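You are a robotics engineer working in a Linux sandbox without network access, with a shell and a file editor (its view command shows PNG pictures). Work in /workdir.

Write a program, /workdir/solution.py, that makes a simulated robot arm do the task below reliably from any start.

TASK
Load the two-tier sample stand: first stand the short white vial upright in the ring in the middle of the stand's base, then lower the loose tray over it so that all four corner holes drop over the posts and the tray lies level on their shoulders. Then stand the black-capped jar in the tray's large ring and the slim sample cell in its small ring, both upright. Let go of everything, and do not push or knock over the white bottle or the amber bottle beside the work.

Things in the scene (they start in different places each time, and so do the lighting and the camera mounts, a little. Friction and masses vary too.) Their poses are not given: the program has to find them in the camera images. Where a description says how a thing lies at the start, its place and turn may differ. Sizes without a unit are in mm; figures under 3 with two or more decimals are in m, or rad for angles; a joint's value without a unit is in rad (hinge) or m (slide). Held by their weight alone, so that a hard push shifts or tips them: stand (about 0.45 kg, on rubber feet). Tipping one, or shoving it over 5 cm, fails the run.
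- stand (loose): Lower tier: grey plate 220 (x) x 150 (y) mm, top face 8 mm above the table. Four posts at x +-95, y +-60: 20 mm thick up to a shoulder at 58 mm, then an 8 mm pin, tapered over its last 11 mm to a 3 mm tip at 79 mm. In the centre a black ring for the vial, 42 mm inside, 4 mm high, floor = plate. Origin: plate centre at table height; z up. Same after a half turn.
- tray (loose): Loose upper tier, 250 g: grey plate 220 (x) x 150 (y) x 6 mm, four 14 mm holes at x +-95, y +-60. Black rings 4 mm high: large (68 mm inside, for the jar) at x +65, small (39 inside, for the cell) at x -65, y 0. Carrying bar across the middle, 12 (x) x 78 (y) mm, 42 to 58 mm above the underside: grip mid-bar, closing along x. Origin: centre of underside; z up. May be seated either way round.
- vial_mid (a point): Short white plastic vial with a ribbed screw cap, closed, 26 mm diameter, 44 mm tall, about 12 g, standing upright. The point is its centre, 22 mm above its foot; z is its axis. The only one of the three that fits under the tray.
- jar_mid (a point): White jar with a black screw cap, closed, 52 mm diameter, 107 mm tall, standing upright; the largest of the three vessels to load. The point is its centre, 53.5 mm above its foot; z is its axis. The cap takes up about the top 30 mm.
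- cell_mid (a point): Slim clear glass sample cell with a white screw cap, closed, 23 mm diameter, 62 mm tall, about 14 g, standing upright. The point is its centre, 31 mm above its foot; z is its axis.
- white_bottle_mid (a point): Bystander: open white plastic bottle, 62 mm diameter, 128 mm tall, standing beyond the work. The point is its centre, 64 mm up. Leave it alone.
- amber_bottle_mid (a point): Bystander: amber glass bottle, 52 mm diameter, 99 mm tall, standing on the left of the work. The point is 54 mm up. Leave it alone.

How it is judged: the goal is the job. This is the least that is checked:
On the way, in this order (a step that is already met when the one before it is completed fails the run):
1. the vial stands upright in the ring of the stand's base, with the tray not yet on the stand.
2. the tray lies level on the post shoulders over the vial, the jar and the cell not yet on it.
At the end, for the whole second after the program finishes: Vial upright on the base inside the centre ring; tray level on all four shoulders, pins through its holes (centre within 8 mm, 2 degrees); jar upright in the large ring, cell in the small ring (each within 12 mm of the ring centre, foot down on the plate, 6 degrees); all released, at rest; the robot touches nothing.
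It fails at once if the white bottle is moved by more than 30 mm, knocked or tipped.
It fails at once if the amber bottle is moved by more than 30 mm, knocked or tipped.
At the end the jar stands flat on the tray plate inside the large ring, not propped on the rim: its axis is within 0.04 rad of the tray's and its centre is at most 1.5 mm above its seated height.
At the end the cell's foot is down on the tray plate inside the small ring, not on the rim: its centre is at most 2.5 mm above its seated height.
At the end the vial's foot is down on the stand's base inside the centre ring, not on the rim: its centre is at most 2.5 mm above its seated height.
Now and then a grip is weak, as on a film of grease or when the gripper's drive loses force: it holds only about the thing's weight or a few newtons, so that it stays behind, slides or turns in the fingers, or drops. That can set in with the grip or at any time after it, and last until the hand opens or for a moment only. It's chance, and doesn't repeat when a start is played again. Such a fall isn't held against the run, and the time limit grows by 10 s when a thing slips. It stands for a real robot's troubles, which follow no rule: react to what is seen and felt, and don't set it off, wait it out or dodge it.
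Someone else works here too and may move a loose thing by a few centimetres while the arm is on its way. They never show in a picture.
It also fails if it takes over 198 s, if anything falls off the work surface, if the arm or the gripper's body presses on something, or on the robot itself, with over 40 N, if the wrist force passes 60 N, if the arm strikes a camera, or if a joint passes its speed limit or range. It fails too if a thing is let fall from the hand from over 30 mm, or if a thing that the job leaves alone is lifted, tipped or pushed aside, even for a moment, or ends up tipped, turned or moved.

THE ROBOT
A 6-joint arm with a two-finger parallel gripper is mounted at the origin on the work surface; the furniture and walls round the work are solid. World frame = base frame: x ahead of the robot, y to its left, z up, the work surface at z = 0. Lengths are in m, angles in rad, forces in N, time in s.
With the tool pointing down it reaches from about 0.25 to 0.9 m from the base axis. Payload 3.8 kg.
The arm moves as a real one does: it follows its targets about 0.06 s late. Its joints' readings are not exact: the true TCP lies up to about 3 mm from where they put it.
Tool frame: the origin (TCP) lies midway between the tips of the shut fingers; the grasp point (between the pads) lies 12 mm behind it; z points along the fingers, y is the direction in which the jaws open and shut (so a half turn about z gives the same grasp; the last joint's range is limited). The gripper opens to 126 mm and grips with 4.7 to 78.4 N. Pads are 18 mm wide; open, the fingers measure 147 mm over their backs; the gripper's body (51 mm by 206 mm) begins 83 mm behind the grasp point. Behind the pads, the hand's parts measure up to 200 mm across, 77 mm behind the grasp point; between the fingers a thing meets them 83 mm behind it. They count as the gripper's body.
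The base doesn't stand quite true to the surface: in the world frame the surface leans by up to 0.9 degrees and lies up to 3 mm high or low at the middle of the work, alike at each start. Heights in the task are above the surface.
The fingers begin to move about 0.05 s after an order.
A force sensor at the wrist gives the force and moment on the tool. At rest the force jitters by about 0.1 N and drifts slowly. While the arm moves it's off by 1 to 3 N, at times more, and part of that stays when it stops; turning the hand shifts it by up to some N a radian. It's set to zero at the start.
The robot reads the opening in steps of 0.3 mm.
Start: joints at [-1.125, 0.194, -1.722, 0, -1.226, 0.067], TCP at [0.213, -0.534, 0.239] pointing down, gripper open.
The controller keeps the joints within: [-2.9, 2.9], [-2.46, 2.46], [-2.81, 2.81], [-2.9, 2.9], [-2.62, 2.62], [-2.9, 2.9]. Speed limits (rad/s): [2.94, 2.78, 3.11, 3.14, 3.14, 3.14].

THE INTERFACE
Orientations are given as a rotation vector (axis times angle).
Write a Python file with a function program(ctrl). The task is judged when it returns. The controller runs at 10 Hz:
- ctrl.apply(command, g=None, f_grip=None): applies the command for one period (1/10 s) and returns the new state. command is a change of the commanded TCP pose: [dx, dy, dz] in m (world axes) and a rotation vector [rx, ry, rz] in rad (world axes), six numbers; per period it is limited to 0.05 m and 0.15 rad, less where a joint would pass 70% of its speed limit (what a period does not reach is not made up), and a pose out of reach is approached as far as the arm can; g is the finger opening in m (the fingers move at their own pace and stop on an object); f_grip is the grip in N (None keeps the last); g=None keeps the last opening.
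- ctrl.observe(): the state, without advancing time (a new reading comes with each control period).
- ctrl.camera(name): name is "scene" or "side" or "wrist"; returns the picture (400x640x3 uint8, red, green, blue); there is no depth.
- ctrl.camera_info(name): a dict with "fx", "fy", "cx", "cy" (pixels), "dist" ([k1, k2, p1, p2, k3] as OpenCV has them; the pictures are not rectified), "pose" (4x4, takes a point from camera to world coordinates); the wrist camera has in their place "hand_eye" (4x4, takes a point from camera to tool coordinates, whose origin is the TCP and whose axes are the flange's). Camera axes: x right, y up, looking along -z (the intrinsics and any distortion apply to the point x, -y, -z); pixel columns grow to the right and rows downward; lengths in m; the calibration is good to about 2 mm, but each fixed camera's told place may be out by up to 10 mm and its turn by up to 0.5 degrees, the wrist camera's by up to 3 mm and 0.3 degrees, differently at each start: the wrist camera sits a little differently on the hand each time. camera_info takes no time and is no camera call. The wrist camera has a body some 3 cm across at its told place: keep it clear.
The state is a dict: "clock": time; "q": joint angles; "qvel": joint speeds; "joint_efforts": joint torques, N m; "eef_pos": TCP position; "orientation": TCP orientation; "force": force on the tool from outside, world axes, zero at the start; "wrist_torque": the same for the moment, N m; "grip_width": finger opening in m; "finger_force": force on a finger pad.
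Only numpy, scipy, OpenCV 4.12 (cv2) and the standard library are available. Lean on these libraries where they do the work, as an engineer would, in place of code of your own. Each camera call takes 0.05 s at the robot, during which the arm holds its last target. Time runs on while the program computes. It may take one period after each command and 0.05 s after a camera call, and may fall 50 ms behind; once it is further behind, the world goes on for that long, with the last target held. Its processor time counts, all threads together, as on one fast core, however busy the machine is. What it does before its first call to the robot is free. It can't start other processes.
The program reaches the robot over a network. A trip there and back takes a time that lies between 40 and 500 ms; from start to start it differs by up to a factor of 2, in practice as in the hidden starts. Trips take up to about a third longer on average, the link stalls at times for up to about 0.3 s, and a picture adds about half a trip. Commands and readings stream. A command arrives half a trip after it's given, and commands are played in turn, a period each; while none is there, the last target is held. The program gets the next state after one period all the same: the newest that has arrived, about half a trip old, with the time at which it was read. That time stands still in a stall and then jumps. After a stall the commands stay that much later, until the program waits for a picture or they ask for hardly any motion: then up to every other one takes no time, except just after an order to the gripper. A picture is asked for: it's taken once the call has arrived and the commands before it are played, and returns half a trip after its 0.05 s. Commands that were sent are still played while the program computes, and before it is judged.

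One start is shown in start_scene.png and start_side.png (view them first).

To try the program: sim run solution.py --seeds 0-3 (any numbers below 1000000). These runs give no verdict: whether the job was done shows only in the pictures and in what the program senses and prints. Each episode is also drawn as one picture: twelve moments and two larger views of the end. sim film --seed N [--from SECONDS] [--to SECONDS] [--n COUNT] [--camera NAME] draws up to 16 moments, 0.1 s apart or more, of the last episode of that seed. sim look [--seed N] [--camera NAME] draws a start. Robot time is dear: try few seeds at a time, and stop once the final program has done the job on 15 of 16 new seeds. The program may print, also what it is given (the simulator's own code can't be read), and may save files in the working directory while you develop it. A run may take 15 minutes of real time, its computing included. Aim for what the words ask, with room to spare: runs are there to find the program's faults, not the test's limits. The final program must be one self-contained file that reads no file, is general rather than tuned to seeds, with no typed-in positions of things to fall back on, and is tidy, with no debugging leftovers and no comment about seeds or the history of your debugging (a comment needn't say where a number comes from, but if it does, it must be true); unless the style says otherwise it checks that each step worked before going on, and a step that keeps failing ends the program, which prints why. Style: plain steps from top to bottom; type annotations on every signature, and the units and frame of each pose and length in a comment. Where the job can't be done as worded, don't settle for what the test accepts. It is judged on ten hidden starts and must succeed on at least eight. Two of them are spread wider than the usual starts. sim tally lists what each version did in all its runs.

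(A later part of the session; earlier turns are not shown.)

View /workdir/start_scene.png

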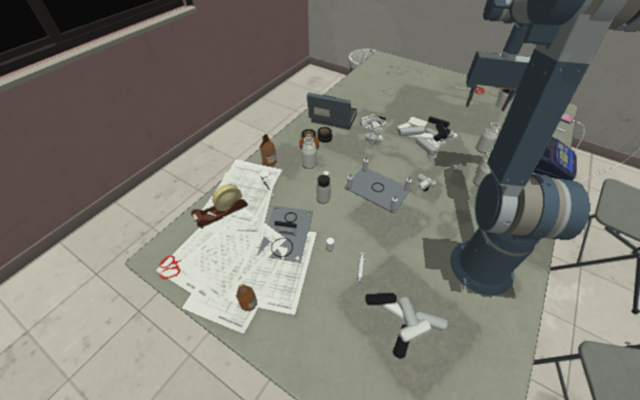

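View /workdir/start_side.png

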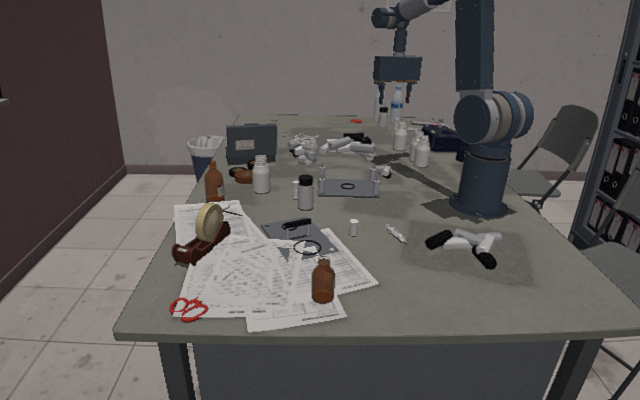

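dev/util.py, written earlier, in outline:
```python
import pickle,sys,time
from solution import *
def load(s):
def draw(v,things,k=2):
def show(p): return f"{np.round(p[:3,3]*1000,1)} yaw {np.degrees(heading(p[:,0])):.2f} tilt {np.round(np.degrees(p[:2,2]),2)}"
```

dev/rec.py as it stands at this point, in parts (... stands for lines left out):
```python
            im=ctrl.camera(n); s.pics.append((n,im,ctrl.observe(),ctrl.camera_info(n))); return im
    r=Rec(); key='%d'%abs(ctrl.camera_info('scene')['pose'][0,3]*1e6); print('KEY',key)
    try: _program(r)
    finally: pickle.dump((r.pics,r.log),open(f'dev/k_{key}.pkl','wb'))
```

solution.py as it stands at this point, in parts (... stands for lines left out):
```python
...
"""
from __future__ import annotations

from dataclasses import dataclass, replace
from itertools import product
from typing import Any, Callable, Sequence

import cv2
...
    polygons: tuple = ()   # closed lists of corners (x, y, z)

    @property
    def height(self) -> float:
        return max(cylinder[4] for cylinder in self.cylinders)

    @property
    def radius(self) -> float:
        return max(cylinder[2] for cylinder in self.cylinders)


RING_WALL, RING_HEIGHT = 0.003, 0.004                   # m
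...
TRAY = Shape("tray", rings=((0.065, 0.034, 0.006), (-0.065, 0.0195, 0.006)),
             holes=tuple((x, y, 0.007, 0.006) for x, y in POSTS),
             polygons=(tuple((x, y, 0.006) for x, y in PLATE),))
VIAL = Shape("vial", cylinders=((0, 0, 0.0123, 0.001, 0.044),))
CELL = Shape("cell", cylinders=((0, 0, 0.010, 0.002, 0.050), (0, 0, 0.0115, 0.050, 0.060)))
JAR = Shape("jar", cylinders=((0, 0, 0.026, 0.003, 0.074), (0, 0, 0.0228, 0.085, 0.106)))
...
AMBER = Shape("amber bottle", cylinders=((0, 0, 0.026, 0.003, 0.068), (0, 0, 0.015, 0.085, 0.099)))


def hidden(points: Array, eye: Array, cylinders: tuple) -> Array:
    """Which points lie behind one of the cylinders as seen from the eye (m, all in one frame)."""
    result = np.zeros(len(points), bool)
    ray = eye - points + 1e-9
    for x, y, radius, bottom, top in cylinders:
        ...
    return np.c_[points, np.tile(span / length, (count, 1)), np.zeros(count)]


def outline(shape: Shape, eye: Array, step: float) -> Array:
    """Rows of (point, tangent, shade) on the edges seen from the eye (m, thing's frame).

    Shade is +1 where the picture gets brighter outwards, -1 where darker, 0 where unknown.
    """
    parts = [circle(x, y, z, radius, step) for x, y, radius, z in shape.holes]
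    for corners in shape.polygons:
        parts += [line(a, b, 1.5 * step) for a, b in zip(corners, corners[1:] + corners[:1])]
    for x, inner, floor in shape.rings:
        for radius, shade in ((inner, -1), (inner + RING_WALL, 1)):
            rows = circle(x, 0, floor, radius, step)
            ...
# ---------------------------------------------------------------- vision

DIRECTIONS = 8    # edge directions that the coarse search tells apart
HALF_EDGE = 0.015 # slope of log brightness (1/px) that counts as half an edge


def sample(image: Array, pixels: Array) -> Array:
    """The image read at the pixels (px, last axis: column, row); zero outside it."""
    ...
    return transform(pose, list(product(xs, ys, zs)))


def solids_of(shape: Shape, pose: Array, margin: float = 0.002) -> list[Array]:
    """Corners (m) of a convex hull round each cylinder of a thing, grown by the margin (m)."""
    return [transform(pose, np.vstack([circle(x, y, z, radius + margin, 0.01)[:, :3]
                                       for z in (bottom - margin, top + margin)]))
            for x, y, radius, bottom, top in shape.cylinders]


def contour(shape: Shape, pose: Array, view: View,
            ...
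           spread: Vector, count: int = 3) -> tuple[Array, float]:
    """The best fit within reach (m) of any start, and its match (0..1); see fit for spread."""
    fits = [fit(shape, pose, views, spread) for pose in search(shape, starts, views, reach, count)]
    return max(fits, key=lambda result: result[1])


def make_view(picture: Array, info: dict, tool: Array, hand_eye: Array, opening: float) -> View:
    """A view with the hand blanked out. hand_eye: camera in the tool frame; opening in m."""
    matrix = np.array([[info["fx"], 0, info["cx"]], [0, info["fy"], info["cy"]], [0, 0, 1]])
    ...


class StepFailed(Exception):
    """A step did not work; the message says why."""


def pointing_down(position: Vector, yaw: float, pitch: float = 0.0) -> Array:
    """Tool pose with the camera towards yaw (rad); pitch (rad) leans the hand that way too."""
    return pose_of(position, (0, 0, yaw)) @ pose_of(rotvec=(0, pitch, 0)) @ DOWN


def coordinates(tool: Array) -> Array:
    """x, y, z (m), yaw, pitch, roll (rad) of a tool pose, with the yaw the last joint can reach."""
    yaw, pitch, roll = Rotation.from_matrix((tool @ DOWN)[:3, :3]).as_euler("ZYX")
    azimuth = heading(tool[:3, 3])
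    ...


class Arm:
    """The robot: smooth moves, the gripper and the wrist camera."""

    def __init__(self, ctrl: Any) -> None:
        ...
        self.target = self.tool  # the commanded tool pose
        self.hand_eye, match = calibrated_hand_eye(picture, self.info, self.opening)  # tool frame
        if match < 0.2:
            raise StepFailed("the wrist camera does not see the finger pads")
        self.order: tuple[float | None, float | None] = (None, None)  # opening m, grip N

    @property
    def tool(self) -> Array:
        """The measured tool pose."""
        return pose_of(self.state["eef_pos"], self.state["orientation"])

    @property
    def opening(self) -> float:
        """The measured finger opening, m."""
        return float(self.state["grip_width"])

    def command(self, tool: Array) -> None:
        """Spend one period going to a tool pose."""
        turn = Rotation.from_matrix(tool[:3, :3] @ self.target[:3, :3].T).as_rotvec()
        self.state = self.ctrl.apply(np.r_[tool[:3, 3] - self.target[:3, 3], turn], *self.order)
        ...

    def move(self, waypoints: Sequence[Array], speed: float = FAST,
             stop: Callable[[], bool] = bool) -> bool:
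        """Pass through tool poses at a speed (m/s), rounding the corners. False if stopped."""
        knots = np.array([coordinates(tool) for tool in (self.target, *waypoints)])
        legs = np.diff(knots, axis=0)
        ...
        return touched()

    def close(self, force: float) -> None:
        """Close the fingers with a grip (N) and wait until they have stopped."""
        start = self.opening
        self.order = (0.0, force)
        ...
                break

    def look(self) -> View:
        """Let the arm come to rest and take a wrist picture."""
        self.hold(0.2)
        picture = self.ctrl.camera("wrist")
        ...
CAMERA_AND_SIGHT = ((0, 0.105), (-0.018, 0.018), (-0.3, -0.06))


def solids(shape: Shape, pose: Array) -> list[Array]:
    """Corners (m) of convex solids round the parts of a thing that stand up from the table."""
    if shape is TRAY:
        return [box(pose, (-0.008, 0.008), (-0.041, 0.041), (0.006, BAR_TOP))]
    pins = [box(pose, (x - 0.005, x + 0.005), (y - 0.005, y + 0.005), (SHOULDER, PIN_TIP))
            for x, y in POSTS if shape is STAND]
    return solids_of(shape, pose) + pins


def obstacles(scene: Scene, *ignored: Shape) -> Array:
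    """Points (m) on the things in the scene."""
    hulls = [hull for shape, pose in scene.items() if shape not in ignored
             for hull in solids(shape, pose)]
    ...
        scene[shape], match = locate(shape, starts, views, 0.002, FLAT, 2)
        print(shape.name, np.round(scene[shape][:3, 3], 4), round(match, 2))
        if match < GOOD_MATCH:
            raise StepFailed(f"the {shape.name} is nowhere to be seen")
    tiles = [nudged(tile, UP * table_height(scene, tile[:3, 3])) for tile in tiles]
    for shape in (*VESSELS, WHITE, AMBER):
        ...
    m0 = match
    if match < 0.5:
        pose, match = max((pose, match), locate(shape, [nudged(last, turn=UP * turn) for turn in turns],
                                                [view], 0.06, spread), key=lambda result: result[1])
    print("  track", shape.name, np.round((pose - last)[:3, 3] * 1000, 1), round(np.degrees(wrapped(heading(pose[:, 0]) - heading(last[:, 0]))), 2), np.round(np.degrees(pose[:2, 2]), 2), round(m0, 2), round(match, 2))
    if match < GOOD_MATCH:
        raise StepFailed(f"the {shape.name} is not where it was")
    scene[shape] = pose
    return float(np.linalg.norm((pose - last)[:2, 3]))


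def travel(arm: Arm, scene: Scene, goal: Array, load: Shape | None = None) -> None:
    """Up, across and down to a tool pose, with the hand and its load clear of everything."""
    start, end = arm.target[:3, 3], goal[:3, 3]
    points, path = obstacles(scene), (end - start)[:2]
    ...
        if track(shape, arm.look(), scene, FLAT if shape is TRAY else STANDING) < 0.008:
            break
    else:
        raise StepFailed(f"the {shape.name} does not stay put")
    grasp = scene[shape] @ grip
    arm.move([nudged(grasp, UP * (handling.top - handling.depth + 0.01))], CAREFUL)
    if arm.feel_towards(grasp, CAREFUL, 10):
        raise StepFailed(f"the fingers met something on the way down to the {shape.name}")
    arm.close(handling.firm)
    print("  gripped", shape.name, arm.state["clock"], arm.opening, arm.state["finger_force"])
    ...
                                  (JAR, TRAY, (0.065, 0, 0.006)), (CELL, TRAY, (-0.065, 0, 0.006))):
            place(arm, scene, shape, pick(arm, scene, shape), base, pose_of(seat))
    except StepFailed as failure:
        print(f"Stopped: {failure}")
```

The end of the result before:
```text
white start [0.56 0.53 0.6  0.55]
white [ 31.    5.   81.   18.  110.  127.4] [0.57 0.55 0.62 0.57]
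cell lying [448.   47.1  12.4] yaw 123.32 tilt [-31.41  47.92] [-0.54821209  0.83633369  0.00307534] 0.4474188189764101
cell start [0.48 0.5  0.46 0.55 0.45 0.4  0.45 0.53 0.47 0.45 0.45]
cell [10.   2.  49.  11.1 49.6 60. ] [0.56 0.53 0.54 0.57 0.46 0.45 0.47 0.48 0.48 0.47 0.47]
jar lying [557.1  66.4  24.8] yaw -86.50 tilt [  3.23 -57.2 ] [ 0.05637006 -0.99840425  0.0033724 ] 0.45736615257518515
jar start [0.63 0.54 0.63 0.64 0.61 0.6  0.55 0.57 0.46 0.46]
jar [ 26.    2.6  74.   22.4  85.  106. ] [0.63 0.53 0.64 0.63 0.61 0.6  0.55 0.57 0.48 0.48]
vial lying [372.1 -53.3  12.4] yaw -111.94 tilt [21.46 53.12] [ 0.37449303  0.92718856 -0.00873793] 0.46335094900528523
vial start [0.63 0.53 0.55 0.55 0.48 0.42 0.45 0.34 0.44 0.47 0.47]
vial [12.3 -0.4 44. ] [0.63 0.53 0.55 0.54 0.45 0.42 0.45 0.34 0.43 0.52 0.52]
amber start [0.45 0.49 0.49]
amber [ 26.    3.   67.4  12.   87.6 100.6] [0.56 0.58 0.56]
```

```bash
cd /workdir/dev; python3 - <<'E'
s=open('part1.py').read()
a=s.index('VIAL = Shape'); b=s.index('\n\ndef hidden')
s=s[:a]+'''VIAL = Shape("vial", cylinders=((0, 0, 0.0123, 0, 0.044),))
CELL = Shape("cell", cylinders=((0, 0, 0.010, 0.002, 0.049), (0, 0, 0.0112, 0.0496, 0.060)))
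JAR = Shape("jar", cylinders=((0, 0, 0.026, 0.0026, 0.074), (0, 0, 0.0224, 0.085, 0.106)))
WHITE = Shape("white bottle", cylinders=((0, 0, 0.031, 0.004, 0.083), (0, 0, 0.018, 0.11, 0.128)))
AMBER = Shape("amber bottle", cylinders=((0, 0, 0.026, 0.003, 0.068), (0, 0, 0.012, 0.087, 0.1)))
CAP_SEAM = {VIAL: 0.033, CELL: 0.0495, JAR: 0.085}      # m, z of the cap's lower edge
'''+s[b:]
s=s.replace('''def solids_of(shape: Shape, pose: Array, margin: float = 0.002) -> list[Array]:
    """Corners (m) of a convex hull round each cylinder of a thing, grown by the margin (m)."""
    return [transform(pose, np.vstack([circle(x, y, z, radius + margin, 0.01)[:, :3]
                                       for z in (bottom - margin, top + margin)]))
            for x, y, radius, bottom, top in shape.cylinders]
''','''def solids(shape: Shape, pose: Array) -> list[Array]:
    """Points (m) on convex solids, 2 mm oversize, round the parts of a thing that stand up."""
    columns = list(shape.cylinders)
    if shape is STAND:
        columns += [(x, y, 0.004, SHOULDER, PIN_TIP) for x, y in POSTS]
    if shape is TRAY:
        columns += [(0, y, 0.006, 0.04, BAR_TOP) for y in np.linspace(-0.033, 0.033, 7)]
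    return [transform(pose, np.vstack([circle(x, y, z, radius + 0.002, 0.01)[:, :3]
                                       for z in np.linspace(bottom - 0.002, top + 0.002, 4)]))
            for x, y, radius, bottom, top in columns]
''')
s=s.replace('''def make_view(''','''def seam_strength(shape: Shape, pose: Array, view: View) -> float:
    """How clear a line (log brightness per mm) runs round a vessel where its cap should end."""
    facing = heading(relative(pose, view.camera)[:3, 3] - UP * CAP_SEAM[shape])
    angles, heights = np.meshgrid(facing + np.linspace(-0.8, 0.8, 25),
                                  CAP_SEAM[shape] + np.arange(-0.003, 0.0031, 0.0005))
    radius = shape.cylinders[-1][2]
    skin = np.stack([radius * np.cos(angles), radius * np.sin(angles), heights], axis=-1)
    unrolled = sample(view.image, view.project(transform(pose, skin))).mean(2)
    return float(np.abs(np.median(unrolled[2:] - unrolled[:-2], axis=1)).max())


def changes_only(view: View, before: View) -> View:
    """The view, searchable only where it differs from an earlier one from the same place."""
    slack = np.ones((5, 5), np.uint8)
    excess = np.maximum(view.image - cv2.dilate(before.image, slack),
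                        cv2.erode(before.image, slack) - view.image).max(2)
    changed = cv2.morphologyEx((excess > 0.04).astype(np.uint8), cv2.MORPH_OPEN, slack[:3, :3])
    return replace(view, edges=view.edges * cv2.dilate(changed, slack, iterations=4))


def make_view(''')
open('part1.py','w').write(s)
E
cat > part2.py <<'E'


# ---------------------------------------------------------------- arm

PERIOD = 0.1                                             # s
FAST, LOADED, CAREFUL, CREEP = 0.3, 0.2, 0.06, 0.007     # m/s
TURN_RATE = 0.9                                          # rad/s
FULLY_OPEN = 0.126                                       # m
SHOULDER_AXIS, UPPER_ARM, FOREARM, HAND = 0.31, 0.46, 0.516, 0.348  # m: height, link lengths
DOWN = pose_of(rotvec=(np.pi, 0, 0))


class StepFailed(Exception):
    """A step did not work; the message says why."""


class Lost(StepFailed):
    """A thing is no longer where it was thought to be."""


def pointing_down(position: Vector, yaw: float, pitch: float = 0.0) -> Array:
    """Tool pose with the camera towards yaw (rad); pitch (rad) leans the hand that way too."""
    return pose_of(position, UP * yaw) @ pose_of(rotvec=(0, pitch, 0)) @ DOWN


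def coordinates(tool: Array) -> Array:
    """x, y, z (m), yaw, pitch, roll (rad) of a tool pose, with the yaw the last joint can reach."""
    yaw, pitch, roll = Rotation.from_matrix((tool @ DOWN)[:3, :3]).as_euler("ZYX")
    azimuth = heading(tool[:3, 3])
    return np.r_[tool[:3, 3], azimuth + wrapped(yaw - azimuth), pitch, roll]


def reachable(tool: Array) -> bool:
    """Whether a tool pose is in reach with the wrist clear of its limits and its singularity."""
    wrist = transform(tool, (0, 0, -HAND)) - UP * SHOULDER_AXIS
    span = np.linalg.norm(wrist)
    if not 0.25 < span < UPPER_ARM + FOREARM - 0.04:
        return False
    slope = np.arccos(wrist[2] / span) + np.arccos(
        (FOREARM ** 2 + span ** 2 - UPPER_ARM ** 2) / (2 * FOREARM * span))
    azimuth = heading(wrist) + 0.04 / np.linalg.norm(wrist[:2])  # the wrist sits 4 cm to one side
    forearm = Rotation.from_euler("ZY", (azimuth, slope))
    roll, bend, twist = (forearm.inv() * Rotation.from_matrix(tool[:3, :3])).as_euler("ZYZ")
    last_joint = np.array([wrapped(twist + np.pi), azimuth - coordinates(tool)[3]])
    return bool(abs(roll) < 1.4 and 0.5 < bend < 2.2 and np.abs(last_joint).max() < 2.55
                and abs(np.diff(last_joint)[0]) < np.pi)


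class Arm:
    """The robot: smooth moves, the gripper and the wrist camera."""

    def __init__(self, ctrl: Any) -> None:
        self.ctrl = ctrl
        self.info = ctrl.camera_info("wrist")
        picture = ctrl.camera("wrist")
        self.state = ctrl.observe()
        self.target = self.tool  # the commanded tool pose
        self.order: tuple[float | None, float | None] = (None, None)  # next opening (m), grip (N)
        self.hand_eye, match = calibrated_hand_eye(picture, self.info, self.opening)  # tool frame
        if match < 0.2:
            raise StepFailed("the wrist camera does not see the finger pads")

    @property
    def tool(self) -> Array:
        """The measured tool pose."""
        return pose_of(self.state["eef_pos"], self.state["orientation"])

    @property
    def opening(self) -> float:
        """The measured finger opening, m."""
        return float(self.state["grip_width"])

    def command(self, tool: Array) -> None:
        """Spend one period going to a tool pose."""
        turn = Rotation.from_matrix(tool[:3, :3] @ self.target[:3, :3].T).as_rotvec()
        self.state = self.ctrl.apply(np.r_[tool[:3, 3] - self.target[:3, 3], turn], *self.order)
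        self.target, self.order = tool, (None, None)

    def hold(self, seconds: float) -> None:
        """Keep the target for a time (s)."""
        for _ in range(round(seconds / PERIOD)):
            self.command(self.target)

    def move(self, waypoints: Sequence[Array], speed: float = FAST,
             stop: Callable[[], bool] = lambda: False) -> bool:
        """Pass through tool poses at a speed (m/s), rounding the corners. False if stopped."""
        knots = np.array([coordinates(tool) for tool in (self.target, *waypoints)])
        legs = np.diff(knots, axis=0)
        durations = np.maximum(np.linalg.norm(legs[:, :3], axis=1) / speed,
                               (np.abs(legs[:, 3:]) @ (1, 2, 2)) / TURN_RATE)
        times = np.r_[0, np.cumsum(durations + 1e-6)]
        ramp = 2 if speed > CAREFUL else 1  # the path is averaged over so many periods each way
        clock = np.arange(1 - ramp, np.ceil(times[-1] / PERIOD) + ramp + 1) * PERIOD
        path = np.array([np.interp(clock, times, column) for column in knots.T]).T
        for row in uniform_filter1d(path, 2 * ramp + 1, axis=0, mode="nearest"):
            self.command(pose_of(row[:3], Rotation.from_euler("ZYX", row[3:]).as_rotvec()) @ DOWN)
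            if stop():
                return False
        return True

    def rise(self, distance: float, speed: float = 2 * CAREFUL) -> None:
        """Go straight up by a distance (m) at a speed (m/s)."""
        self.move([nudged(self.target, UP * distance)], speed)

    def feel_towards(self, tool: Array, speed: float, limit: float) -> bool:
        """Move to a tool pose at a speed (m/s). True if a force over the limit (N) stops it."""
        resting = np.array(self.state["force"])

        def touched() -> bool:
            return bool(np.linalg.norm(self.state["force"] - resting) > limit)

        if not self.move([tool], speed, touched):
            return True
        for _ in range(12):  # the readings lag behind the commands
            if touched() or np.linalg.norm(self.tool[:3, 3] - tool[:3, 3]) < 0.0015:
                break
            self.hold(PERIOD)
        return touched()

    def close(self, force: float) -> None:
        """Close the fingers with a grip (N) and wait until they have stopped."""
        start = self.opening
        self.order = (0.0, force)
        for _ in range(30):
            before = self.state
            self.hold(PERIOD)
            if (self.state["clock"] > before["clock"] + PERIOD / 2 and self.opening < start - 0.003
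                    and abs(self.opening - before["grip_width"]) < 0.0002):
                break

    def release(self, opening: float) -> None:
        """Open the fingers to a width (m) and give them time to get there."""
        self.order = (opening, None)
        self.hold(0.6)

    def look(self) -> View:
        """Let the arm come to rest and take a wrist picture."""
        self.hold(0.3)
        picture = self.ctrl.camera("wrist")
        self.state = self.ctrl.observe()
        for _ in range(10):  # after a stall of the link the newest reading may be an old one
            if np.abs(self.state["qvel"]).max() < 0.03:
                break
            self.hold(PERIOD)
        if np.linalg.norm(self.tool[:3, 3] - self.target[:3, 3]) > 0.008:
            self.target = self.tool  # the controller cut a command short
        return make_view(picture, self.info, self.tool, self.hand_eye, self.opening)


# ---------------------------------------------------------------- finding things

LIKELY, SURE = 0.27, 0.38  # match needed where a thing is expected, and anywhere else
# How far a pose may be out before a fit: x, y, z (m) and turns about them (rad).
STANDING = (0.01, 0.01, 0.001, 0.001, 0.001, 0.001)
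LYING = (0.01, 0.01, 0.002, 0.03, 0.03, 0.1)
FLAT = (0.01, 0.01, 0.005, 0.008, 0.008, 0.05)
SLID = (0.01, 0.01, 0.001, 0.001, 0.001, 0.05)
ASKEW = (0.01, 0.01, 0.02, 0.2, 0.2, 0.1)
# Where each thing belongs: its base and its origin (m) in the base's frame.
SEATS = {VIAL: (STAND, (0, 0, 0.008)), TRAY: (STAND, (0, 0, SHOULDER)),
         JAR: (TRAY, (0.065, 0, 0.006)), CELL: (TRAY, (-0.065, 0, 0.006))}
# Centres (m) of the squares in which the table in front of the robot is searched.
TILE = 0.12
TILES = [np.array([x, y, 0]) for x in np.arange(0.34, 0.9, TILE) for y in np.arange(-0.36, 0.65, TILE)]
NEAR_TILES = [tile for tile in TILES if np.linalg.norm(tile) < 0.84]


@dataclass
class Bench:
    """What is known about the work surface."""
    poses: dict[Shape, Array]  # last known pose of each thing that is not in the hand
    table: Array               # pose of the surface: origin on it, z along its normal
    first_views: list[View]    # the survey pictures from before anything was moved
    spots: list[Array]         # points (m) of the work area, free of unknown clutter

    def on_table(self, point: Array) -> Array:
        """Pose standing on the surface under a point (m)."""
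        return self.table @ pose_of(transform(np.linalg.inv(self.table), point) * (1, 1, 0))

    def obstacles(self, ignored: Shape | None = None) -> Array:
        """Points (m) on all things but the ignored one."""
        points = []
        for shape, pose in self.poses.items():
            if shape is not ignored:
                points += solids(shape, pose)
                points += [transform(pose, line(a, b, 0.01)[:, :3]) for a, b in sides(shape)]
        return np.vstack(points)

    def isolate(self, view: View, wanted: Shape) -> View:
        """The view with the other things blanked out."""
        return view.without([solid for shape, pose in self.poses.items() if shape is not wanted
                             for solid in solids(shape, pose)])

    def is_seated(self, shape: Shape) -> bool:
        """Whether the thing, as last seen, is down in its seat."""
        base, seat = SEATS[shape]
        pose = relative(self.poses[base], self.poses[shape])
        offset = pose[:3, 3] - seat
        in_line = shape is not TRAY or abs(pose[1, 0]) < 0.04
        return bool(np.linalg.norm(offset[:2]) < 0.006 and abs(offset[2]) < 0.005
                    and lean(pose) < 0.035 and in_line)


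def is_lying(pose: Array) -> bool:
    """Whether a vessel with this pose has fallen over."""
    return lean(pose) > 0.8


def laid_down(shape: Shape, floor: Array, yaw: float) -> Array:
    """Pose of a vessel lying centred on a floor pose, its cap towards yaw (rad) in that frame."""
    return (floor @ pose_of(UP * shape.radius, UP * yaw) @ pose_of(rotvec=(0, np.pi / 2, 0))
            @ pose_of(-UP * shape.height / 2))


def photograph_table(arm: Arm) -> list[View]:
    """Overlapping views of the table in front of the robot."""
    stops = [pointing_down((0.55, y, 0.36), -np.pi / 2, -0.15) for y in np.linspace(-0.3, 0.42, 5)]
    arm.order = (FULLY_OPEN, None)
    arm.move([nudged(arm.target, UP * (0.36 - arm.target[2, 3]))])
    backwards = arm.target[1, 3] > stops[2][1, 3]
    views = []
    for tool in stops[::-1] if backwards else stops:
        arm.move([tool])
        views.append(arm.look())
    return views[::-1] if backwards else views


def find_plate(shape: Shape, floors: Sequence[Array], views: Sequence[View],
               spread: Vector) -> tuple[Array, float]:
    """Pose and match of the stand or tray near any floor pose: its ring first, then its turn."""
    x, inner, z = shape.rings[0]
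    rings = search(Shape("ring", rings=((0, inner, z),)), floors, views, TILE / 2, 2, 0.003)
    starts = [ring @ pose_of(rotvec=UP * yaw) @ pose_of((-x, 0, 0))
              for ring in rings for yaw in np.arange(0, 2 * np.pi if x else np.pi, 0.06)]
    return locate(shape, starts, views, 0.002, spread, 2)


def survey(arm: Arm) -> Bench:
    """Find the table's plane and everything on it."""
    views = photograph_table(arm)
    poses = {}
    for shape in (STAND, TRAY):
        poses[shape], match = find_plate(shape, [pose_of(tile) for tile in NEAR_TILES], views, FLAT)
        if match < SURE:
            raise StepFailed(f"the {shape.name} is nowhere to be seen")
    between = (poses[TRAY] - poses[STAND])[:3, 3]
    table = pose_of(poses[STAND][:3, 3], np.cross(between, UP) * between[2] / (between @ between))
    bench = Bench(poses, table, views, [])
    for shape in (STAND, TRAY):
        poses[shape] = bench.on_table(poses[shape][:3, 3]) @ pose_of(rotvec=UP * heading(poses[shape][:3, 0]))
    for shape in (JAR, WHITE, AMBER, VIAL, CELL):
        floors = [bench.on_table(tile) for tile in (NEAR_TILES if shape in SEATS else TILES)]
        poses[shape], match = locate(shape, floors, [bench.isolate(view, shape) for view in views],
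                                     TILE / 2, STANDING)
        if shape in SEATS and match < SURE:
            raise StepFailed(f"the {shape.name} is nowhere to be seen")
    places = [poses[shape][:3, 3] for shape in (STAND, *SEATS)]
    bench.spots = [(a + b) / 2 for a, b in combinations_with_replacement(places, 2)]
    return bench


def find_vessel(bench: Bench, shape: Shape, views: Sequence[View], radius: float) -> tuple[Array, float]:
    """Pose and match of a vessel, standing or lying, within a radius (m) of its last place."""
    floors = [bench.on_table(tile) for tile in NEAR_TILES]
    floors += [bench.poses[base] @ pose_of((x, 0, base.rings[0][2]))
               for base in (STAND, TRAY) for x in (-0.055, 0.055)]
    floors = [floor for floor in floors
              if np.linalg.norm((floor - bench.poses[shape])[:2, 3]) < radius]
    if not floors:
        return bench.poses[shape], 0.0
    yaws = np.arange(0, np.pi, 0.012 / shape.height)
    lying = search(shape, [laid_down(shape, floor, yaw) for floor in floors for yaw in yaws],
                   views, TILE / 2, 3, 0.003)
    fits = [fit(shape, start, views, (0.01, 0.01, 0.006, 0.1, 0.1, 0.1))
            for pose in lying for start in (pose, end_for_end(shape, pose))]
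    return max(*fits, locate(shape, floors, views, TILE / 2, STANDING), key=match_of)


def end_for_end(shape: Shape, pose: Array) -> Array:
    """Pose of a vessel in the same place with its cap and foot swapped."""
    return pose @ pose_of(UP * shape.height, (np.pi, 0, 0))


def find_again(arm: Arm, bench: Bench, lost: Shape) -> None:
    """Survey the table again for a lost thing and for whatever it may have knocked."""
    views = photograph_table(arm)
    covered = [VIAL] if lost is not VIAL else []  # it is in the stand, perhaps under the tray
    for shape in sorted((STAND, TRAY, JAR, VIAL, CELL), key=lambda shape: shape is lost):
        if shape in covered or (shape is STAND and lost in (JAR, CELL)):
            continue
        last = bench.poses[shape]
        clear = [bench.isolate(view, shape) for view in views]
        pose, match = fit(shape, last, clear, usual_spread(shape, last))
        if match < SURE and shape in (STAND, TRAY):
            levels = (0, 0.02, 0.04, SHOULDER, PIN_TIP) if shape is TRAY else (0,)
            floors = [nudged(bench.on_table(tile), UP * z) for tile in NEAR_TILES for z in levels
                      if np.linalg.norm((tile - last[:3, 3])[:2]) < 0.25]
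            pose, match = find_plate(shape, floors, clear, ASKEW if shape is TRAY else FLAT)
            pose, match = fit(shape, pose, clear, ASKEW if shape is TRAY else FLAT)
        elif match < SURE:
            clear = [changes_only(*pair) for pair in zip(clear, bench.first_views)]
            pose, match = find_vessel(bench, shape, clear, 0.2)
            if match < SURE:
                pose, match = find_vessel(bench, shape, clear, np.inf)
        if match >= SURE or (shape is lost and match >= LIKELY):
            bench.poses[shape] = pose
        elif shape is lost:
            raise StepFailed(f"the {shape.name} is nowhere to be seen")


def usual_spread(shape: Shape, pose: Array) -> Vector:
    """How far out the pose of a thing at rest may be (see fit)."""
    if shape in (STAND, TRAY):
        return FLAT if lean(pose) < 0.03 else ASKEW
    return LYING if is_lying(pose) else STANDING


def track(bench: Bench, shape: Shape, view: View, spread: Vector | None = None) -> float:
    """Update a thing's pose from a close view, in case it was moved. Returns the shift (m)."""
    view, last = bench.isolate(view, shape), bench.poses[shape]
    spread = spread or usual_spread(shape, last)
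    pose, match = fit(shape, last, [view], spread)
    if match < 0.5:
        turns = np.arange(-0.4, 0.41, 0.04) if shape.polygons or is_lying(last) else [0]
        found = locate(shape, [nudged(last, turn=UP * turn) for turn in turns], [view], 0.06, spread)
        pose, match = max((pose, match), found, key=match_of)
    shift = float(np.linalg.norm((pose - last)[:2, 3]))
    if match < (LIKELY if shift < 0.008 else SURE):
        raise Lost(f"the {shape.name} is not where it was")
    if is_lying(pose):
        pose = max(pose, end_for_end(shape, pose), key=lambda way: seam_strength(shape, way, view))
    if shape is TRAY and bench.is_seated(TRAY) and shift > 0.008:
        bench.poses[STAND] = pose @ relative(last, bench.poses[STAND])  # they move as one
    bench.poses[shape] = pose
    return shift


def pose_in_hand(shape: Shape, view: View, expected: Array) -> Array:
    """Pose of the held thing, which may have slid or swung from the expected one (tool frame)."""
    local = replace(view, camera=relative(view.tool, view.camera), tool=np.eye(4))
    spread = ((0.002, 0.002, 0.005, 0.02, 0.05, 0.02) if shape is TRAY
              else (0.001, 0.001, 0.002, 0.002, 0.015, 0.002))
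    pose, match = fit(shape, expected, [local], spread)
    if match < 0.5:
        down, pads = -view.tool[2, :3], pose_of((0, 0, -0.015))
        starts = [nudged(pads @ pose_of(rotvec=(0, swing, 0)) @ relative(pads, expected), down * slide)
                  for swing in np.arange(-0.3, 0.31, 0.06) for slide in np.arange(0, 0.028, 0.003)]
        slipped, better = locate(shape, starts, [local], 0.002, spread)
        if better > max(match + 0.08, LIKELY):
            return slipped
    return pose


# ---------------------------------------------------------------- handling things

@dataclass(frozen=True)
class Handling:
    """How a thing is gripped from above. Lengths in m, heights in the thing's own frame."""
    width: float   # widest part that comes between the pads
    depth: float   # height of the TCP
    top: float     # height of the thing
    reach: float   # horizontal radius of the thing
    force: float   # N; low enough that the thing slides in the fingers before a push gets hard


HANDLING = {VIAL: Handling(0.026, 0.022, 0.044, 0.013, 10),
            TRAY: Handling(0.012, 0.028, BAR_TOP, 0.134, 16),
            JAR: Handling(0.052, 0.083, 0.107, 0.026, 14),
            CELL: Handling(0.023, 0.032, 0.062, 0.012, 10)}
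FINGER_ROOM = 0.026  # m, added to the opening round a thing
HOVER = 0.035        # m, from the top of a thing to the fingertips for a close look
SLANT = np.pi / 4    # rad, lean of the hand before and after it stands a vessel up
ALL_ROUND = np.arange(0, 2 * np.pi, np.pi / 18)  # rad
# The hand as boxes (m, tool frame: x, y, z ranges). A finger's y counts from its gripping face.
FINGER = (((-0.01, 0.01), (0, 0.011), (-0.05, 0)), ((-0.015, 0.015), (0, 0.035), (-0.1, -0.045)))
BODY = (((-0.026, 0.026), (-0.103, 0.103), (-0.12, -0.089)),
        ((-0.05, 0.105), (-0.103, 0.103), (-0.4, -0.14)))
LINE_OF_SIGHT = ((0.02, 0.08), (-0.01, 0.01), (-0.2, -0.06))


def clearance(tool: Array, opening: float, points: Array) -> float:
    """Least distance (m) to the points (m) as the hand, open by opening (m), comes down to a pose."""
    local = transform(np.linalg.inv(tool), np.vstack([points - UP * z for z in (0, 0.03, 0.06)]))
    folded = np.c_[local[:, 0], np.abs(local[:, 1]) - opening / 2, local[:, 2]]

    def distance(at: Array, ranges: tuple) -> float:
        return float(np.linalg.norm(at - np.clip(at, *np.transpose(ranges)), axis=1).min())

    return min(*(distance(folded, part) for part in FINGER), *(distance(local, part) for part in BODY),
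               distance(local, LINE_OF_SIGHT) + 0.01)


def choose(arm: Arm, bench: Bench, shape: Shape, options: Sequence[Array]) -> tuple[int, float]:
    """Index and clearance (m) of the best tool pose at a thing: clear, in reach, little turning."""
    points, yaw = bench.obstacles(shape), coordinates(arm.target)[3]
    ranked = []
    for index, tool in enumerate(options):
        if reachable(tool) and reachable(nudged(tool, UP * 0.1)):
            room = min(clearance(tool, HANDLING[shape].width + FINGER_ROOM, points), 0.025)
            new_yaw = coordinates(tool)[3]
            turning = abs(new_yaw - yaw) + abs(new_yaw - heading(tool[:3, 3])) / 2
            ranked.append((room - 0.001 * turning, index, room))
    return max(ranked)[1:] if ranked else (0, -np.inf)


def holding(arm: Arm, shape: Shape) -> bool:
    """Whether the finger opening fits the thing."""
    return 0.65 * HANDLING[shape].width < arm.opening < HANDLING[shape].width + 0.005


def check_held(arm: Arm, bench: Bench, shape: Shape) -> None:
    """Raise Lost, noting where it happened, if the thing has left the fingers."""
    if not holding(arm, shape):
        bench.poses[shape] = bench.on_table(arm.tool[:3, 3])
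        raise Lost(f"the {shape.name} slipped out of the fingers")


def travel(arm: Arm, bench: Bench, goal: Array, load: Shape | None = None) -> None:
    """Up, across and down to a tool pose, with the hand and its load clear of everything."""
    start, end = coordinates(arm.target), coordinates(goal)
    points, path = bench.obstacles(), (end - start)[:2]
    offsets = points[:, :2] - start[:2]
    share = np.clip(offsets @ path / (path @ path + 1e-9), 0, 1)
    distance = np.linalg.norm(offsets - np.outer(share, path), axis=1)
    reach, hang = (HANDLING[load].reach, HANDLING[load].depth) if load else (0, 0)
    leaning = max(abs(start[4]), abs(end[4])) > 0.3
    # Each part as its radius round the TCP and how far it hangs below it (m).
    parts = ((max(reach, 0.05), hang), (0.22, -0.04) if leaning else (0.11, -0.089))
    # 5 cm to the side allows for things having been moved, 3 cm above for the rounded corners.
    height = max(start[2], end[2], *(points[distance < radius + 0.05, 2].max(initial=0.02) + below + 0.03
                                     for radius, below in parts))
    waypoints = [nudged(tool, UP * (height - tool[2, 3])) for tool in (arm.target, goal)] + [goal]
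    if leaning:
        waypoints[1:1] = [pointing_down((x, y, height), yaw) for x, y, _, yaw, _, _ in (start, end)]
    arm.move(waypoints, LOADED if load else FAST, lambda: load is not None and not holding(arm, load))
    if load:
        check_held(arm, bench, load)


def grips_from_above(shape: Shape, pose: Array) -> list[Array]:
    """Tool poses that grip a thing with the fingers straight down."""
    if is_lying(pose):
        middle = transform(pose, UP * shape.height * 0.42) - UP * (shape.radius / 2)
        return [pointing_down(middle, heading(pose[:3, 2]) + turn) for turn in (0, np.pi)]
    yaws = (-np.pi / 2, np.pi / 2) if shape is TRAY else ALL_ROUND
    return [pose @ pointing_down(UP * HANDLING[shape].depth, yaw) for yaw in yaws]


def slanted_grips(shape: Shape, pose: Array) -> list[Array]:
    """Tool poses that grip a lying vessel with the hand leaning over its cap."""
    # The lower corner of the fingertips stays 5 mm above the table.
    tips = transform(pose, UP * shape.height * 0.42) - UP * min(shape.radius - 0.0115, 0.007)
    yaw = heading(pose[:3, 2])
    return [pointing_down(tips, yaw, SLANT), pointing_down(tips, yaw + np.pi, -SLANT)]


def pick(arm: Arm, bench: Bench, shape: Shape, grips: Callable[[Shape, Array], list[Array]]) -> Array:
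    """Lift a thing a little with the best of its grips. Returns its pose in the tool frame."""
    handling = HANDLING[shape]
    arm.order = (handling.width + FINGER_ROOM, handling.force)
    for _ in range(3):
        before = bench.poses[shape]
        options = grips(shape, before)
        index, room = choose(arm, bench, shape, options)
        if room <= 0:
            raise StepFailed(f"there is no room for the hand at the {shape.name}")
        overlap = 2 * shape.radius if is_lying(before) else handling.top - handling.depth
        travel(arm, bench, nudged(options[index], UP * (overlap + HOVER)))
        track(bench, shape, arm.look())
        grasp = grips(shape, bench.poses[shape])[index]
        if np.abs(grasp - options[index])[:3, 3].max() < 0.008 and np.abs(grasp - options[index]).max() < 0.15:
            break
    else:
        raise StepFailed(f"the {shape.name} does not stay put")

    arm.move([nudged(grasp, UP * (overlap + 0.01))], CAREFUL)
    if arm.feel_towards(nudged(grasp, UP * 0.006), 0.04, 8) or arm.feel_towards(grasp, 0.02, 8):
        arm.rise(overlap + HOVER)
        raise Lost(f"the fingers met something on the way down to the {shape.name}")
    arm.close(handling.force)
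    expected = relative(arm.tool, bench.poses[shape])
    expected[1, 3] = 0  # closing centres the thing between the pads
    if holding(arm, shape):
        arm.rise(0.012, 0.03)
        held = pose_in_hand(shape, arm.look(), expected)
        firm = arm.state["finger_force"] > handling.force / 2
        if holding(arm, shape) and firm and np.linalg.norm((held - expected)[:3, 3]) < 0.005:
            del bench.poses[shape]
            return held
        if holding(arm, shape):
            arm.feel_towards(grasp, 0.02, 5)
    arm.release(handling.width + FINGER_ROOM)
    arm.rise(overlap + HOVER)
    raise StepFailed(f"the grip on the {shape.name} did not hold")


def set_down(arm: Arm, bench: Bench, shape: Shape, held: Array, goal: Array) -> bool:
    """Lower the held thing (pose in the tool frame) to a goal pose and let go of it there.

    False, with the thing still in the hand, if it meets something too early.
    """
    handling = HANDLING[shape]
    overlap = handling.top - handling.depth
    # Above this height, fingers that lose the thing and snap shut cannot be driven onto it.
    above = nudged(goal, UP * (overlap + 0.004))
    arm.move([above @ np.linalg.inv(held)], CAREFUL, lambda: not holding(arm, shape))
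    view = arm.look()
    check_held(arm, bench, shape)
    tool = goal @ np.linalg.inv(pose_in_hand(shape, view, held))
    arm.move([nudged(tool, UP * (overlap + 0.002))], CAREFUL)
    if arm.feel_towards(nudged(tool, UP * 0.006), 0.025, 7) and holding(arm, shape):
        arm.rise(overlap + 0.004, 0.03)
        return False
    if holding(arm, shape):
        arm.feel_towards(nudged(tool, UP * -0.004), CREEP, 4)
    arm.release(handling.width + FINGER_ROOM)
    bench.poses[shape] = goal
    arm.rise(0.01, 0.03)
    arm.rise(overlap + HOVER - 0.01)
    return True


def look_at_base(arm: Arm, bench: Bench, shape: Shape, held: Array, hover: Array) -> tuple[Array, float]:
    """From a tool pose above the seat: the held thing's pose (tool frame), its base's shift (m)."""
    base = SEATS[shape][0]
    # The tray hides all but a strip of the stand; set back (m), the strip shows two posts.
    for setback in (0.03, 0.065, -0.005) if shape is TRAY else (0,):
        travel(arm, bench, nudged(hover, -setback * hover[:3, 0]), shape)
        view = arm.look()
        check_held(arm, bench, shape)
        held = pose_in_hand(shape, view, held)
        cover = ([box(view.tool @ held, (-0.112, 0.112), (-0.077, 0.077), (0, 0.006))]
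                 if shape is TRAY else solids(shape, view.tool @ held))
        with suppress(Lost):
            return held, track(bench, base, view.without(cover), SLID if shape is TRAY else FLAT)
    raise StepFailed(f"the {base.name} cannot be seen under the {shape.name}")


def place(arm: Arm, bench: Bench, shape: Shape, held: Array) -> None:
    """Carry the held thing (pose in the tool frame) to its seat, set it down and look at it."""
    base, origin = SEATS[shape]
    seats = [pose_of(origin, UP * yaw) for yaw in ((0, np.pi) if shape is TRAY else ALL_ROUND)]
    # m; jar and cell wait above the tray's bar, which may have been moved under them.
    height = {VIAL: 0.035, TRAY: 0.06}.get(shape, 0.07)
    for _ in range(4):
        options = [bench.poses[base] @ seat @ np.linalg.inv(held) for seat in seats]
        index, room = choose(arm, bench, shape, options)
        if room <= 0:
            raise StepFailed(f"there is no room for the hand at the {base.name}")
        held, shift = look_at_base(arm, bench, shape, held, nudged(options[index], UP * height))
        if shift < 0.008 and set_down(arm, bench, shape, held, bench.poses[base] @ seats[index]):
            break
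    else:
        raise StepFailed(f"the {shape.name} does not go into its seat")
    view = arm.look()
    if shape is not TRAY:
        track(bench, base, view)
    track(bench, shape, view)
    if not bench.is_seated(shape):
        raise StepFailed(f"the {shape.name} is not down in its seat")


def put_on_table(arm: Arm, bench: Bench, shape: Shape, held: Array, upright: bool) -> None:
    """Stand the held vessel (pose in the tool frame) on a free spot, or lay it there crosswise."""
    points = bench.obstacles()[:, :2]

    def merit(spot: Array) -> float:
        room = np.linalg.norm(points - spot[:2], axis=1).min()
        return min(room, 0.14) - 0.1 * abs(np.linalg.norm(spot) - 0.52)

    floors = [bench.on_table(spot) for spot in sorted(bench.spots, key=merit)[-3:]]
    if upright:
        goals = [floor @ pose_of(rotvec=UP * yaw) for floor in floors for yaw in ALL_ROUND]
    else:  # turned about the vertical only, and only so that the slanted grip will be free
        now = arm.target @ held
        goals = []
        for floor, yaw in product(floors, ALL_ROUND):
            goal = nudged(now, turn=UP * (yaw - heading(now[:3, 2])))
            goal[:3, 3] = laid_down(shape, floor, yaw)[:3, 3]
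            if choose(arm, bench, shape, slanted_grips(shape, goal))[1] > 0.02:
                goals.append(goal)
    index, room = choose(arm, bench, shape, [goal @ np.linalg.inv(held) for goal in goals])
    if room <= 0:
        raise StepFailed(f"there is no room to put the {shape.name} down")
    travel(arm, bench, nudged(goals[index] @ np.linalg.inv(held), UP * 0.04), shape)
    if not any(set_down(arm, bench, shape, held, nudged(goals[index], UP * z)) for z in (0, 0.008)):
        raise StepFailed(f"the {shape.name} does not go down on the table")


def stand_up(arm: Arm, bench: Bench, shape: Shape) -> None:
    """Stand a fallen vessel on the table, moving it into the open first if need be."""
    pose = bench.poses[shape]
    middle = transform(pose, UP * shape.height / 2)
    arm.order = (FULLY_OPEN, None)
    view_from = pointing_down(middle + UP * 0.085, heading(middle))
    travel(arm, bench, view_from)
    track(bench, shape, arm.look())
    in_work_area = min(np.linalg.norm((middle - spot)[:2]) for spot in bench.spots) < 0.06
    if not in_work_area or choose(arm, bench, shape, slanted_grips(shape, bench.poses[shape]))[1] < 0.012:
        put_on_table(arm, bench, shape, pick(arm, bench, shape, grips_from_above), upright=False)
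    put_on_table(arm, bench, shape, pick(arm, bench, shape, slanted_grips), upright=True)


def load(arm: Arm, bench: Bench, shape: Shape) -> None:
    """Bring a thing to its seat, trying again after a slip, a drop or a miss."""
    for _ in range(5):
        try:
            if bench.is_seated(shape):
                travel(arm, bench, nudged(arm.target, UP * 0.0))
            if is_lying(bench.poses[shape]):
                stand_up(arm, bench, shape)
            place(arm, bench, shape, pick(arm, bench, shape, grips_from_above))
            print(f"{arm.state['clock']:.0f} s: the {shape.name} is in its seat")
            return
        except StepFailed as failure:
            if shape not in bench.poses:  # still in the hand, with nowhere to go
                raise
            print(f"{arm.state['clock']:.0f} s: {failure}")
            if isinstance(failure, Lost):
                find_again(arm, bench, shape)
                if bench.is_seated(shape):
                    print(f"{arm.state['clock']:.0f} s: the {shape.name} has landed in its seat")
                    return
    raise StepFailed(f"the {shape.name} could not be loaded in five tries")


def inspect(arm: Arm, bench: Bench) -> None:
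    """Rise clear of the loaded stand and check the tray, the jar and the cell once more."""
    tray = bench.poses[TRAY]
    options = [tray @ pointing_down(UP * 0.17, yaw) for yaw in (-np.pi / 2, np.pi / 2)]
    arm.order = (FULLY_OPEN, None)
    travel(arm, bench, options[choose(arm, bench, TRAY, options)[0]])
    view = arm.look()
    for shape in (TRAY, JAR, CELL):
        track(bench, shape, view)
        if not bench.is_seated(shape):
            raise StepFailed(f"the {shape.name} has left its seat")


def program(ctrl: Any) -> None:
    """Load the stand; prints each step's outcome, and the reason if it has to stop."""
    cv2.setNumThreads(1)
    try:
        arm = Arm(ctrl)
        bench = survey(arm)
        load(arm, bench, VIAL)
        load(arm, bench, TRAY)
        load(arm, bench, JAR)
        load(arm, bench, CELL)
        inspect(arm, bench)
        print("Done: the stand is loaded.")
    except StepFailed as failure:
        print(f"Stopped: {failure}")
E
python3 - <<'E'
s=open('part2.py').read()
s=s.replace("""            if bench.is_seated(shape):
                travel(arm, bench, nudged(arm.target, UP * 0.0))
""","")
open('part2.py','w').write(s)
s=open('part1.py').read()
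s=s.replace("from dataclasses import dataclass, replace\nfrom itertools import product\n","from contextlib import suppress\nfrom dataclasses import dataclass, replace\nfrom itertools import combinations_with_replacement, product\nfrom operator import itemgetter\n")
s=s.replace("""    for corners in shape.polygons:
        parts += [line(a, b, 1.5 * step) for a, b in zip(corners, corners[1:] + corners[:1])]
""","""    parts += [line(start, end, 1.5 * step) for start, end in sides(shape)]
""")
s=s.replace('''def outline(''','''def sides(shape: Shape) -> list[tuple]:
    """Start and end (m, thing's frame) of each straight edge."""
    return [side for corners in shape.polygons for side in zip(corners, corners[1:] + corners[:1])]


def outline(''')
s=s.replace("key=lambda result: result[1]","key=match_of")
s=s.replace("counts as half an edge\n","counts as half an edge\nmatch_of = itemgetter(1)  # of a fit's result\n")
s=s.replace('''    def height(self) -> float:
''','''    def height(self) -> float:
        """Top of the highest cylinder, m."""
''').replace('''    def radius(self) -> float:
''','''    def radius(self) -> float:
        """Radius of the widest cylinder, m."""
''')
open('part1.py','w').write(s)
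E
cat > rec.py <<'E'


_program = program
_G={}
def _wrap():
    g=globals()
    f_track,f_hand,f_loc,f_fit,f_seam=track,pose_in_hand,locate,fit,seam_strength
    M=[]
    def fit2(*a):
        r=f_fit(*a); M.append(round(r[1],2)); return r
    def tr(bench,shape,view,spread=None):
        last=bench.poses[shape]; M.clear(); _G['bench']=bench
        try: return f_track(bench,shape,view,spread)
        finally:
            p=bench.poses[shape]; extra=''
            if shape in SEATS and SEATS[shape][0] in bench.poses:
                r=relative(bench.poses[SEATS[shape][0]],p); o=r[:3,3]-SEATS[shape][1]
                if np.linalg.norm(o)<.03: extra=f'SEAT {np.round(o*1e3,1)} {np.degrees(lean(r)):.1f}'
            if is_lying(p): extra+=f' LYING {np.round(p[:3,3],3)} {np.round(p[:3,2],2)} seam {f_seam(shape,p,view):.3f} {f_seam(shape,end_for_end(shape,p),view):.3f}'
            print(f"   . {_G['r'].t():.1f} #{len(_G['r'].pics)-1} track {shape.name}",np.round((p-last)[:3,3]*1e3,1),M,extra)
    def ih(shape,view,e):
        M.clear(); p=f_hand(shape,view,e)
        print(f"   . {_G['r'].t():.1f} #{len(_G['r'].pics)-1} hand {shape.name}",np.round((p-e)[:3,3]*1e3,1),np.round(np.degrees(Rotation.from_matrix(p[:3,:3]@e[:3,:3].T).as_rotvec()),1),M); return p
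    def loc(shape,starts,views,*a):
        r=f_loc(shape,starts,views,*a)
        if len(views)>1: print('   . locate',shape.name,np.round(r[0][:3,3],3),M[-3:])
        return r
    f_feel=Arm.feel_towards
    def feel(self,tool,speed,limit):
        r=f_feel(self,tool,speed,limit)
        if r or speed==CREEP: print(f"   . {_G['r'].t():.1f} feel",r,speed,np.round((self.tool-tool)[:3,3]*1e3,1))
        return r
    f_again=find_again
    def again(arm,bench,lost):
        M.clear()
        try: f_again(arm,bench,lost)
        finally: print(f"   . {_G['r'].t():.1f} again",M,np.round(bench.poses[lost][:3,3],3),np.round(bench.poses[lost][:3,2],2))
    Arm.feel_towards=feel
    g.update(track=tr,pose_in_hand=ih,locate=loc,fit=fit2,find_again=again)
def program(ctrl):
    import pickle
    np.set_printoptions(suppress=True)
    class Rec:
        log=[]; pics=[]
        def t(s): return ctrl.observe()['clock']
        def apply(s,c,g=None,f=None):
            st=ctrl.apply(c,g,f); s.log.append((np.array(c),g,f,st)); return st
        def observe(s): return ctrl.observe()
        def camera_info(s,n): return ctrl.camera_info(n)
        def camera(s,n):
            im=ctrl.camera(n); s.pics.append((n,im,ctrl.observe(),ctrl.camera_info(n))); return im
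    r=_G['r']=Rec(); key='%d'%abs(ctrl.camera_info('scene')['pose'][0,3]*1e6); print('KEY',key)
    _wrap()
    try: _program(r)
    finally: pickle.dump((r.pics,r.log),open(f'dev/k_{key}.pkl','wb'))
E
cat part1.py part2.py > ../solution.py; cat > t8.py <<'E'
from util import *
p,l=pickle.load(open('lay_0.pkl','rb'))
import solution as S, inspect as I
src=I.getsource(S.reachable).replace("    return bool(abs(roll)","    return np.round([roll,bend,*last_joint],2)\n    return bool(abs(roll)"); d=dict(vars(S)); exec(src,d)
for x in p[1:24:1]: print(np.round(x[2]['q'][3:],2), d['reachable'](pose_of(x[2]['eef_pos'],x[2]['orientation'])))
for r in (.35,.5,.7):
  for pit in (0,SLANT,-SLANT): print(r,round(pit,1),''.join('#' if reachable(pointing_down((r,0,.02),y,pit)) else '.' for y in ALL_ROUND-np.pi))
V=loadr('lay_0')
for sh,i0,idx in((VIAL,9,(9,10,11,12,13,14,15,16,19,22)),(CELL,15,(15,16,17,19,20,21,22)),(JAR,21,(21,22,23))):
    vs=V[i0:i0+3]; p,q=locate(sh,[laid_down(sh,pose_of(vs[0].tool[:3,3]*[1,1,0]),a) for a in np.arange(0,6.28,.1)],vs,.06,LYING)
    for i in idx:
        p2,q=fit(sh,p,[V[i]],LYING); print(sh.name,i,round(q,2),round(seam_strength(sh,p2,V[i]),3),round(seam_strength(sh,end_for_end(sh,p2),V[i]),3))
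b=Bench({STAND:pose_of((.559,-.21,-.002),UP*2.848),TRAY:pose_of((.478,.435,.004),UP*-.51)},pose_of(),V[1:6],[])
for sh in (JAR,VIAL,CELL):
    b.poses[sh]=pose_of((.5,.0,0)); t=time.process_time()
    vs=[changes_only(*x) for x in zip(V[24:29],V[1:6])]
    p,q=find_vessel(b,sh,vs,.2); print(sh.name,show(p),q,time.process_time()-t)
E
python3 t8.py
```

```text
[-0.14 -1.39  1.23] [-0.14  1.41  1.23  1.21]
[-0.15 -1.43  1.54] [-0.15  1.44  1.54  1.52]
[-0.15 -1.48  1.86] [-0.15  1.49  1.86  1.84]
[-0.13 -1.54  2.13] [-0.13  1.55  2.13  2.12]
[-0.11 -1.63  2.33] [-0.11  1.65  2.33  2.34]
[ 0.   -0.93 -2.23] [ 0.    0.93 -2.23 -2.22]
[ 0.   -0.78 -1.15] [ 0.    0.78 -1.15 -1.15]
[ 0.86 -0.98 -2.4 ] [ 0.93  0.91 -2.46 -1.72]
[ 0.   -1.14 -1.15] [ 0.    1.14 -1.15 -1.15]
[-0.   -0.9  -1.15] [-0.    0.9  -1.15 -1.15]
[-0.   -0.9   0.45] [-0.    0.9   0.45  0.45]
[-0.  -0.9  0.7] [-0.    0.9   0.71  0.71]
[ 0.   -0.81  1.22] [0.   0.81 1.22 1.23]
[-0.98 -0.87  2.51] [-0.89  0.94  2.44  1.76]
[ 0.   -1.13  1.22] [0.   1.13 1.22 1.22]
[ 0.01 -0.91  1.22] [0.01 0.9  1.22 1.22]
[-0.   -0.91 -0.37] [-0.    0.9  -0.37 -0.37]
[-0.   -1.09 -0.22] [-0.    1.09 -0.22 -0.22]
[-0.   -0.98 -1.37] [-0.    0.98 -1.37 -1.37]
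[ 0.75 -1.17 -2.21] [ 0.78  1.1  -2.25 -1.77]
[-0.   -1.15 -1.37] [-0.    1.15 -1.37 -1.37]
[-0.01 -1.01 -1.37] [-0.01  1.01 -1.37 -1.37]
[-0.   -1.01  0.22] [-0.    1.01  0.22  0.22]
0.35 0 .....#############################..
0.35 0.8 .....###########################....
0.35 -0.8 ....................................
0.5 0 ....##############################..
0.5 0.8 ......##########################....
0.5 -0.8 ...........###..........#####.......
0.7 0 ....#############################...
0.7 0.8 .....###########.....############...
0.7 -0.8 ......#########........#########....
vial 9 0.55 0.014 0.001
vial 10 0.54 0.017 0.001
vial 11 0.57 0.019 0.002
vial 12 0.52 0.069 0.002
vial 13 0.47 0.028 0.002
vial 14 0.5 0.074 0.002
vial 15 0.54 0.016 0.001
vial 16 0.51 0.023 0.002
vial 19 0.54 0.011 0.002
vial 22 0.54 0.011 0.001
cell 15 0.41 0.078 0.001
cell 16 0.43 0.093 0.001
cell 17 0.45 0.173 0.002
cell 19 0.47 0.059 0.002
cell 20 0.32 0.119 0.001
cell 21 0.46 0.049 0.002
cell 22 0.48 0.067 0.001
jar 21 0.47 0.289 0.002
jar 22 0.48 0.331 0.002
jar 23 0.48 0.39 0.002
jar [560.   62.8  19.5] yaw -87.53 tilt [  2.58 -57.22] 0.49986553031230424 3.809354678
vial [586.  -34.1  15. ] yaw -178.97 tilt [-57.23  -2.05] 0.6375828983928683 0.77360249
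cell [446.5  45.3   9.2] yaw 117.26 tilt [-28.48  49.55] 0.4108943884519797 1.1866267930000003
```

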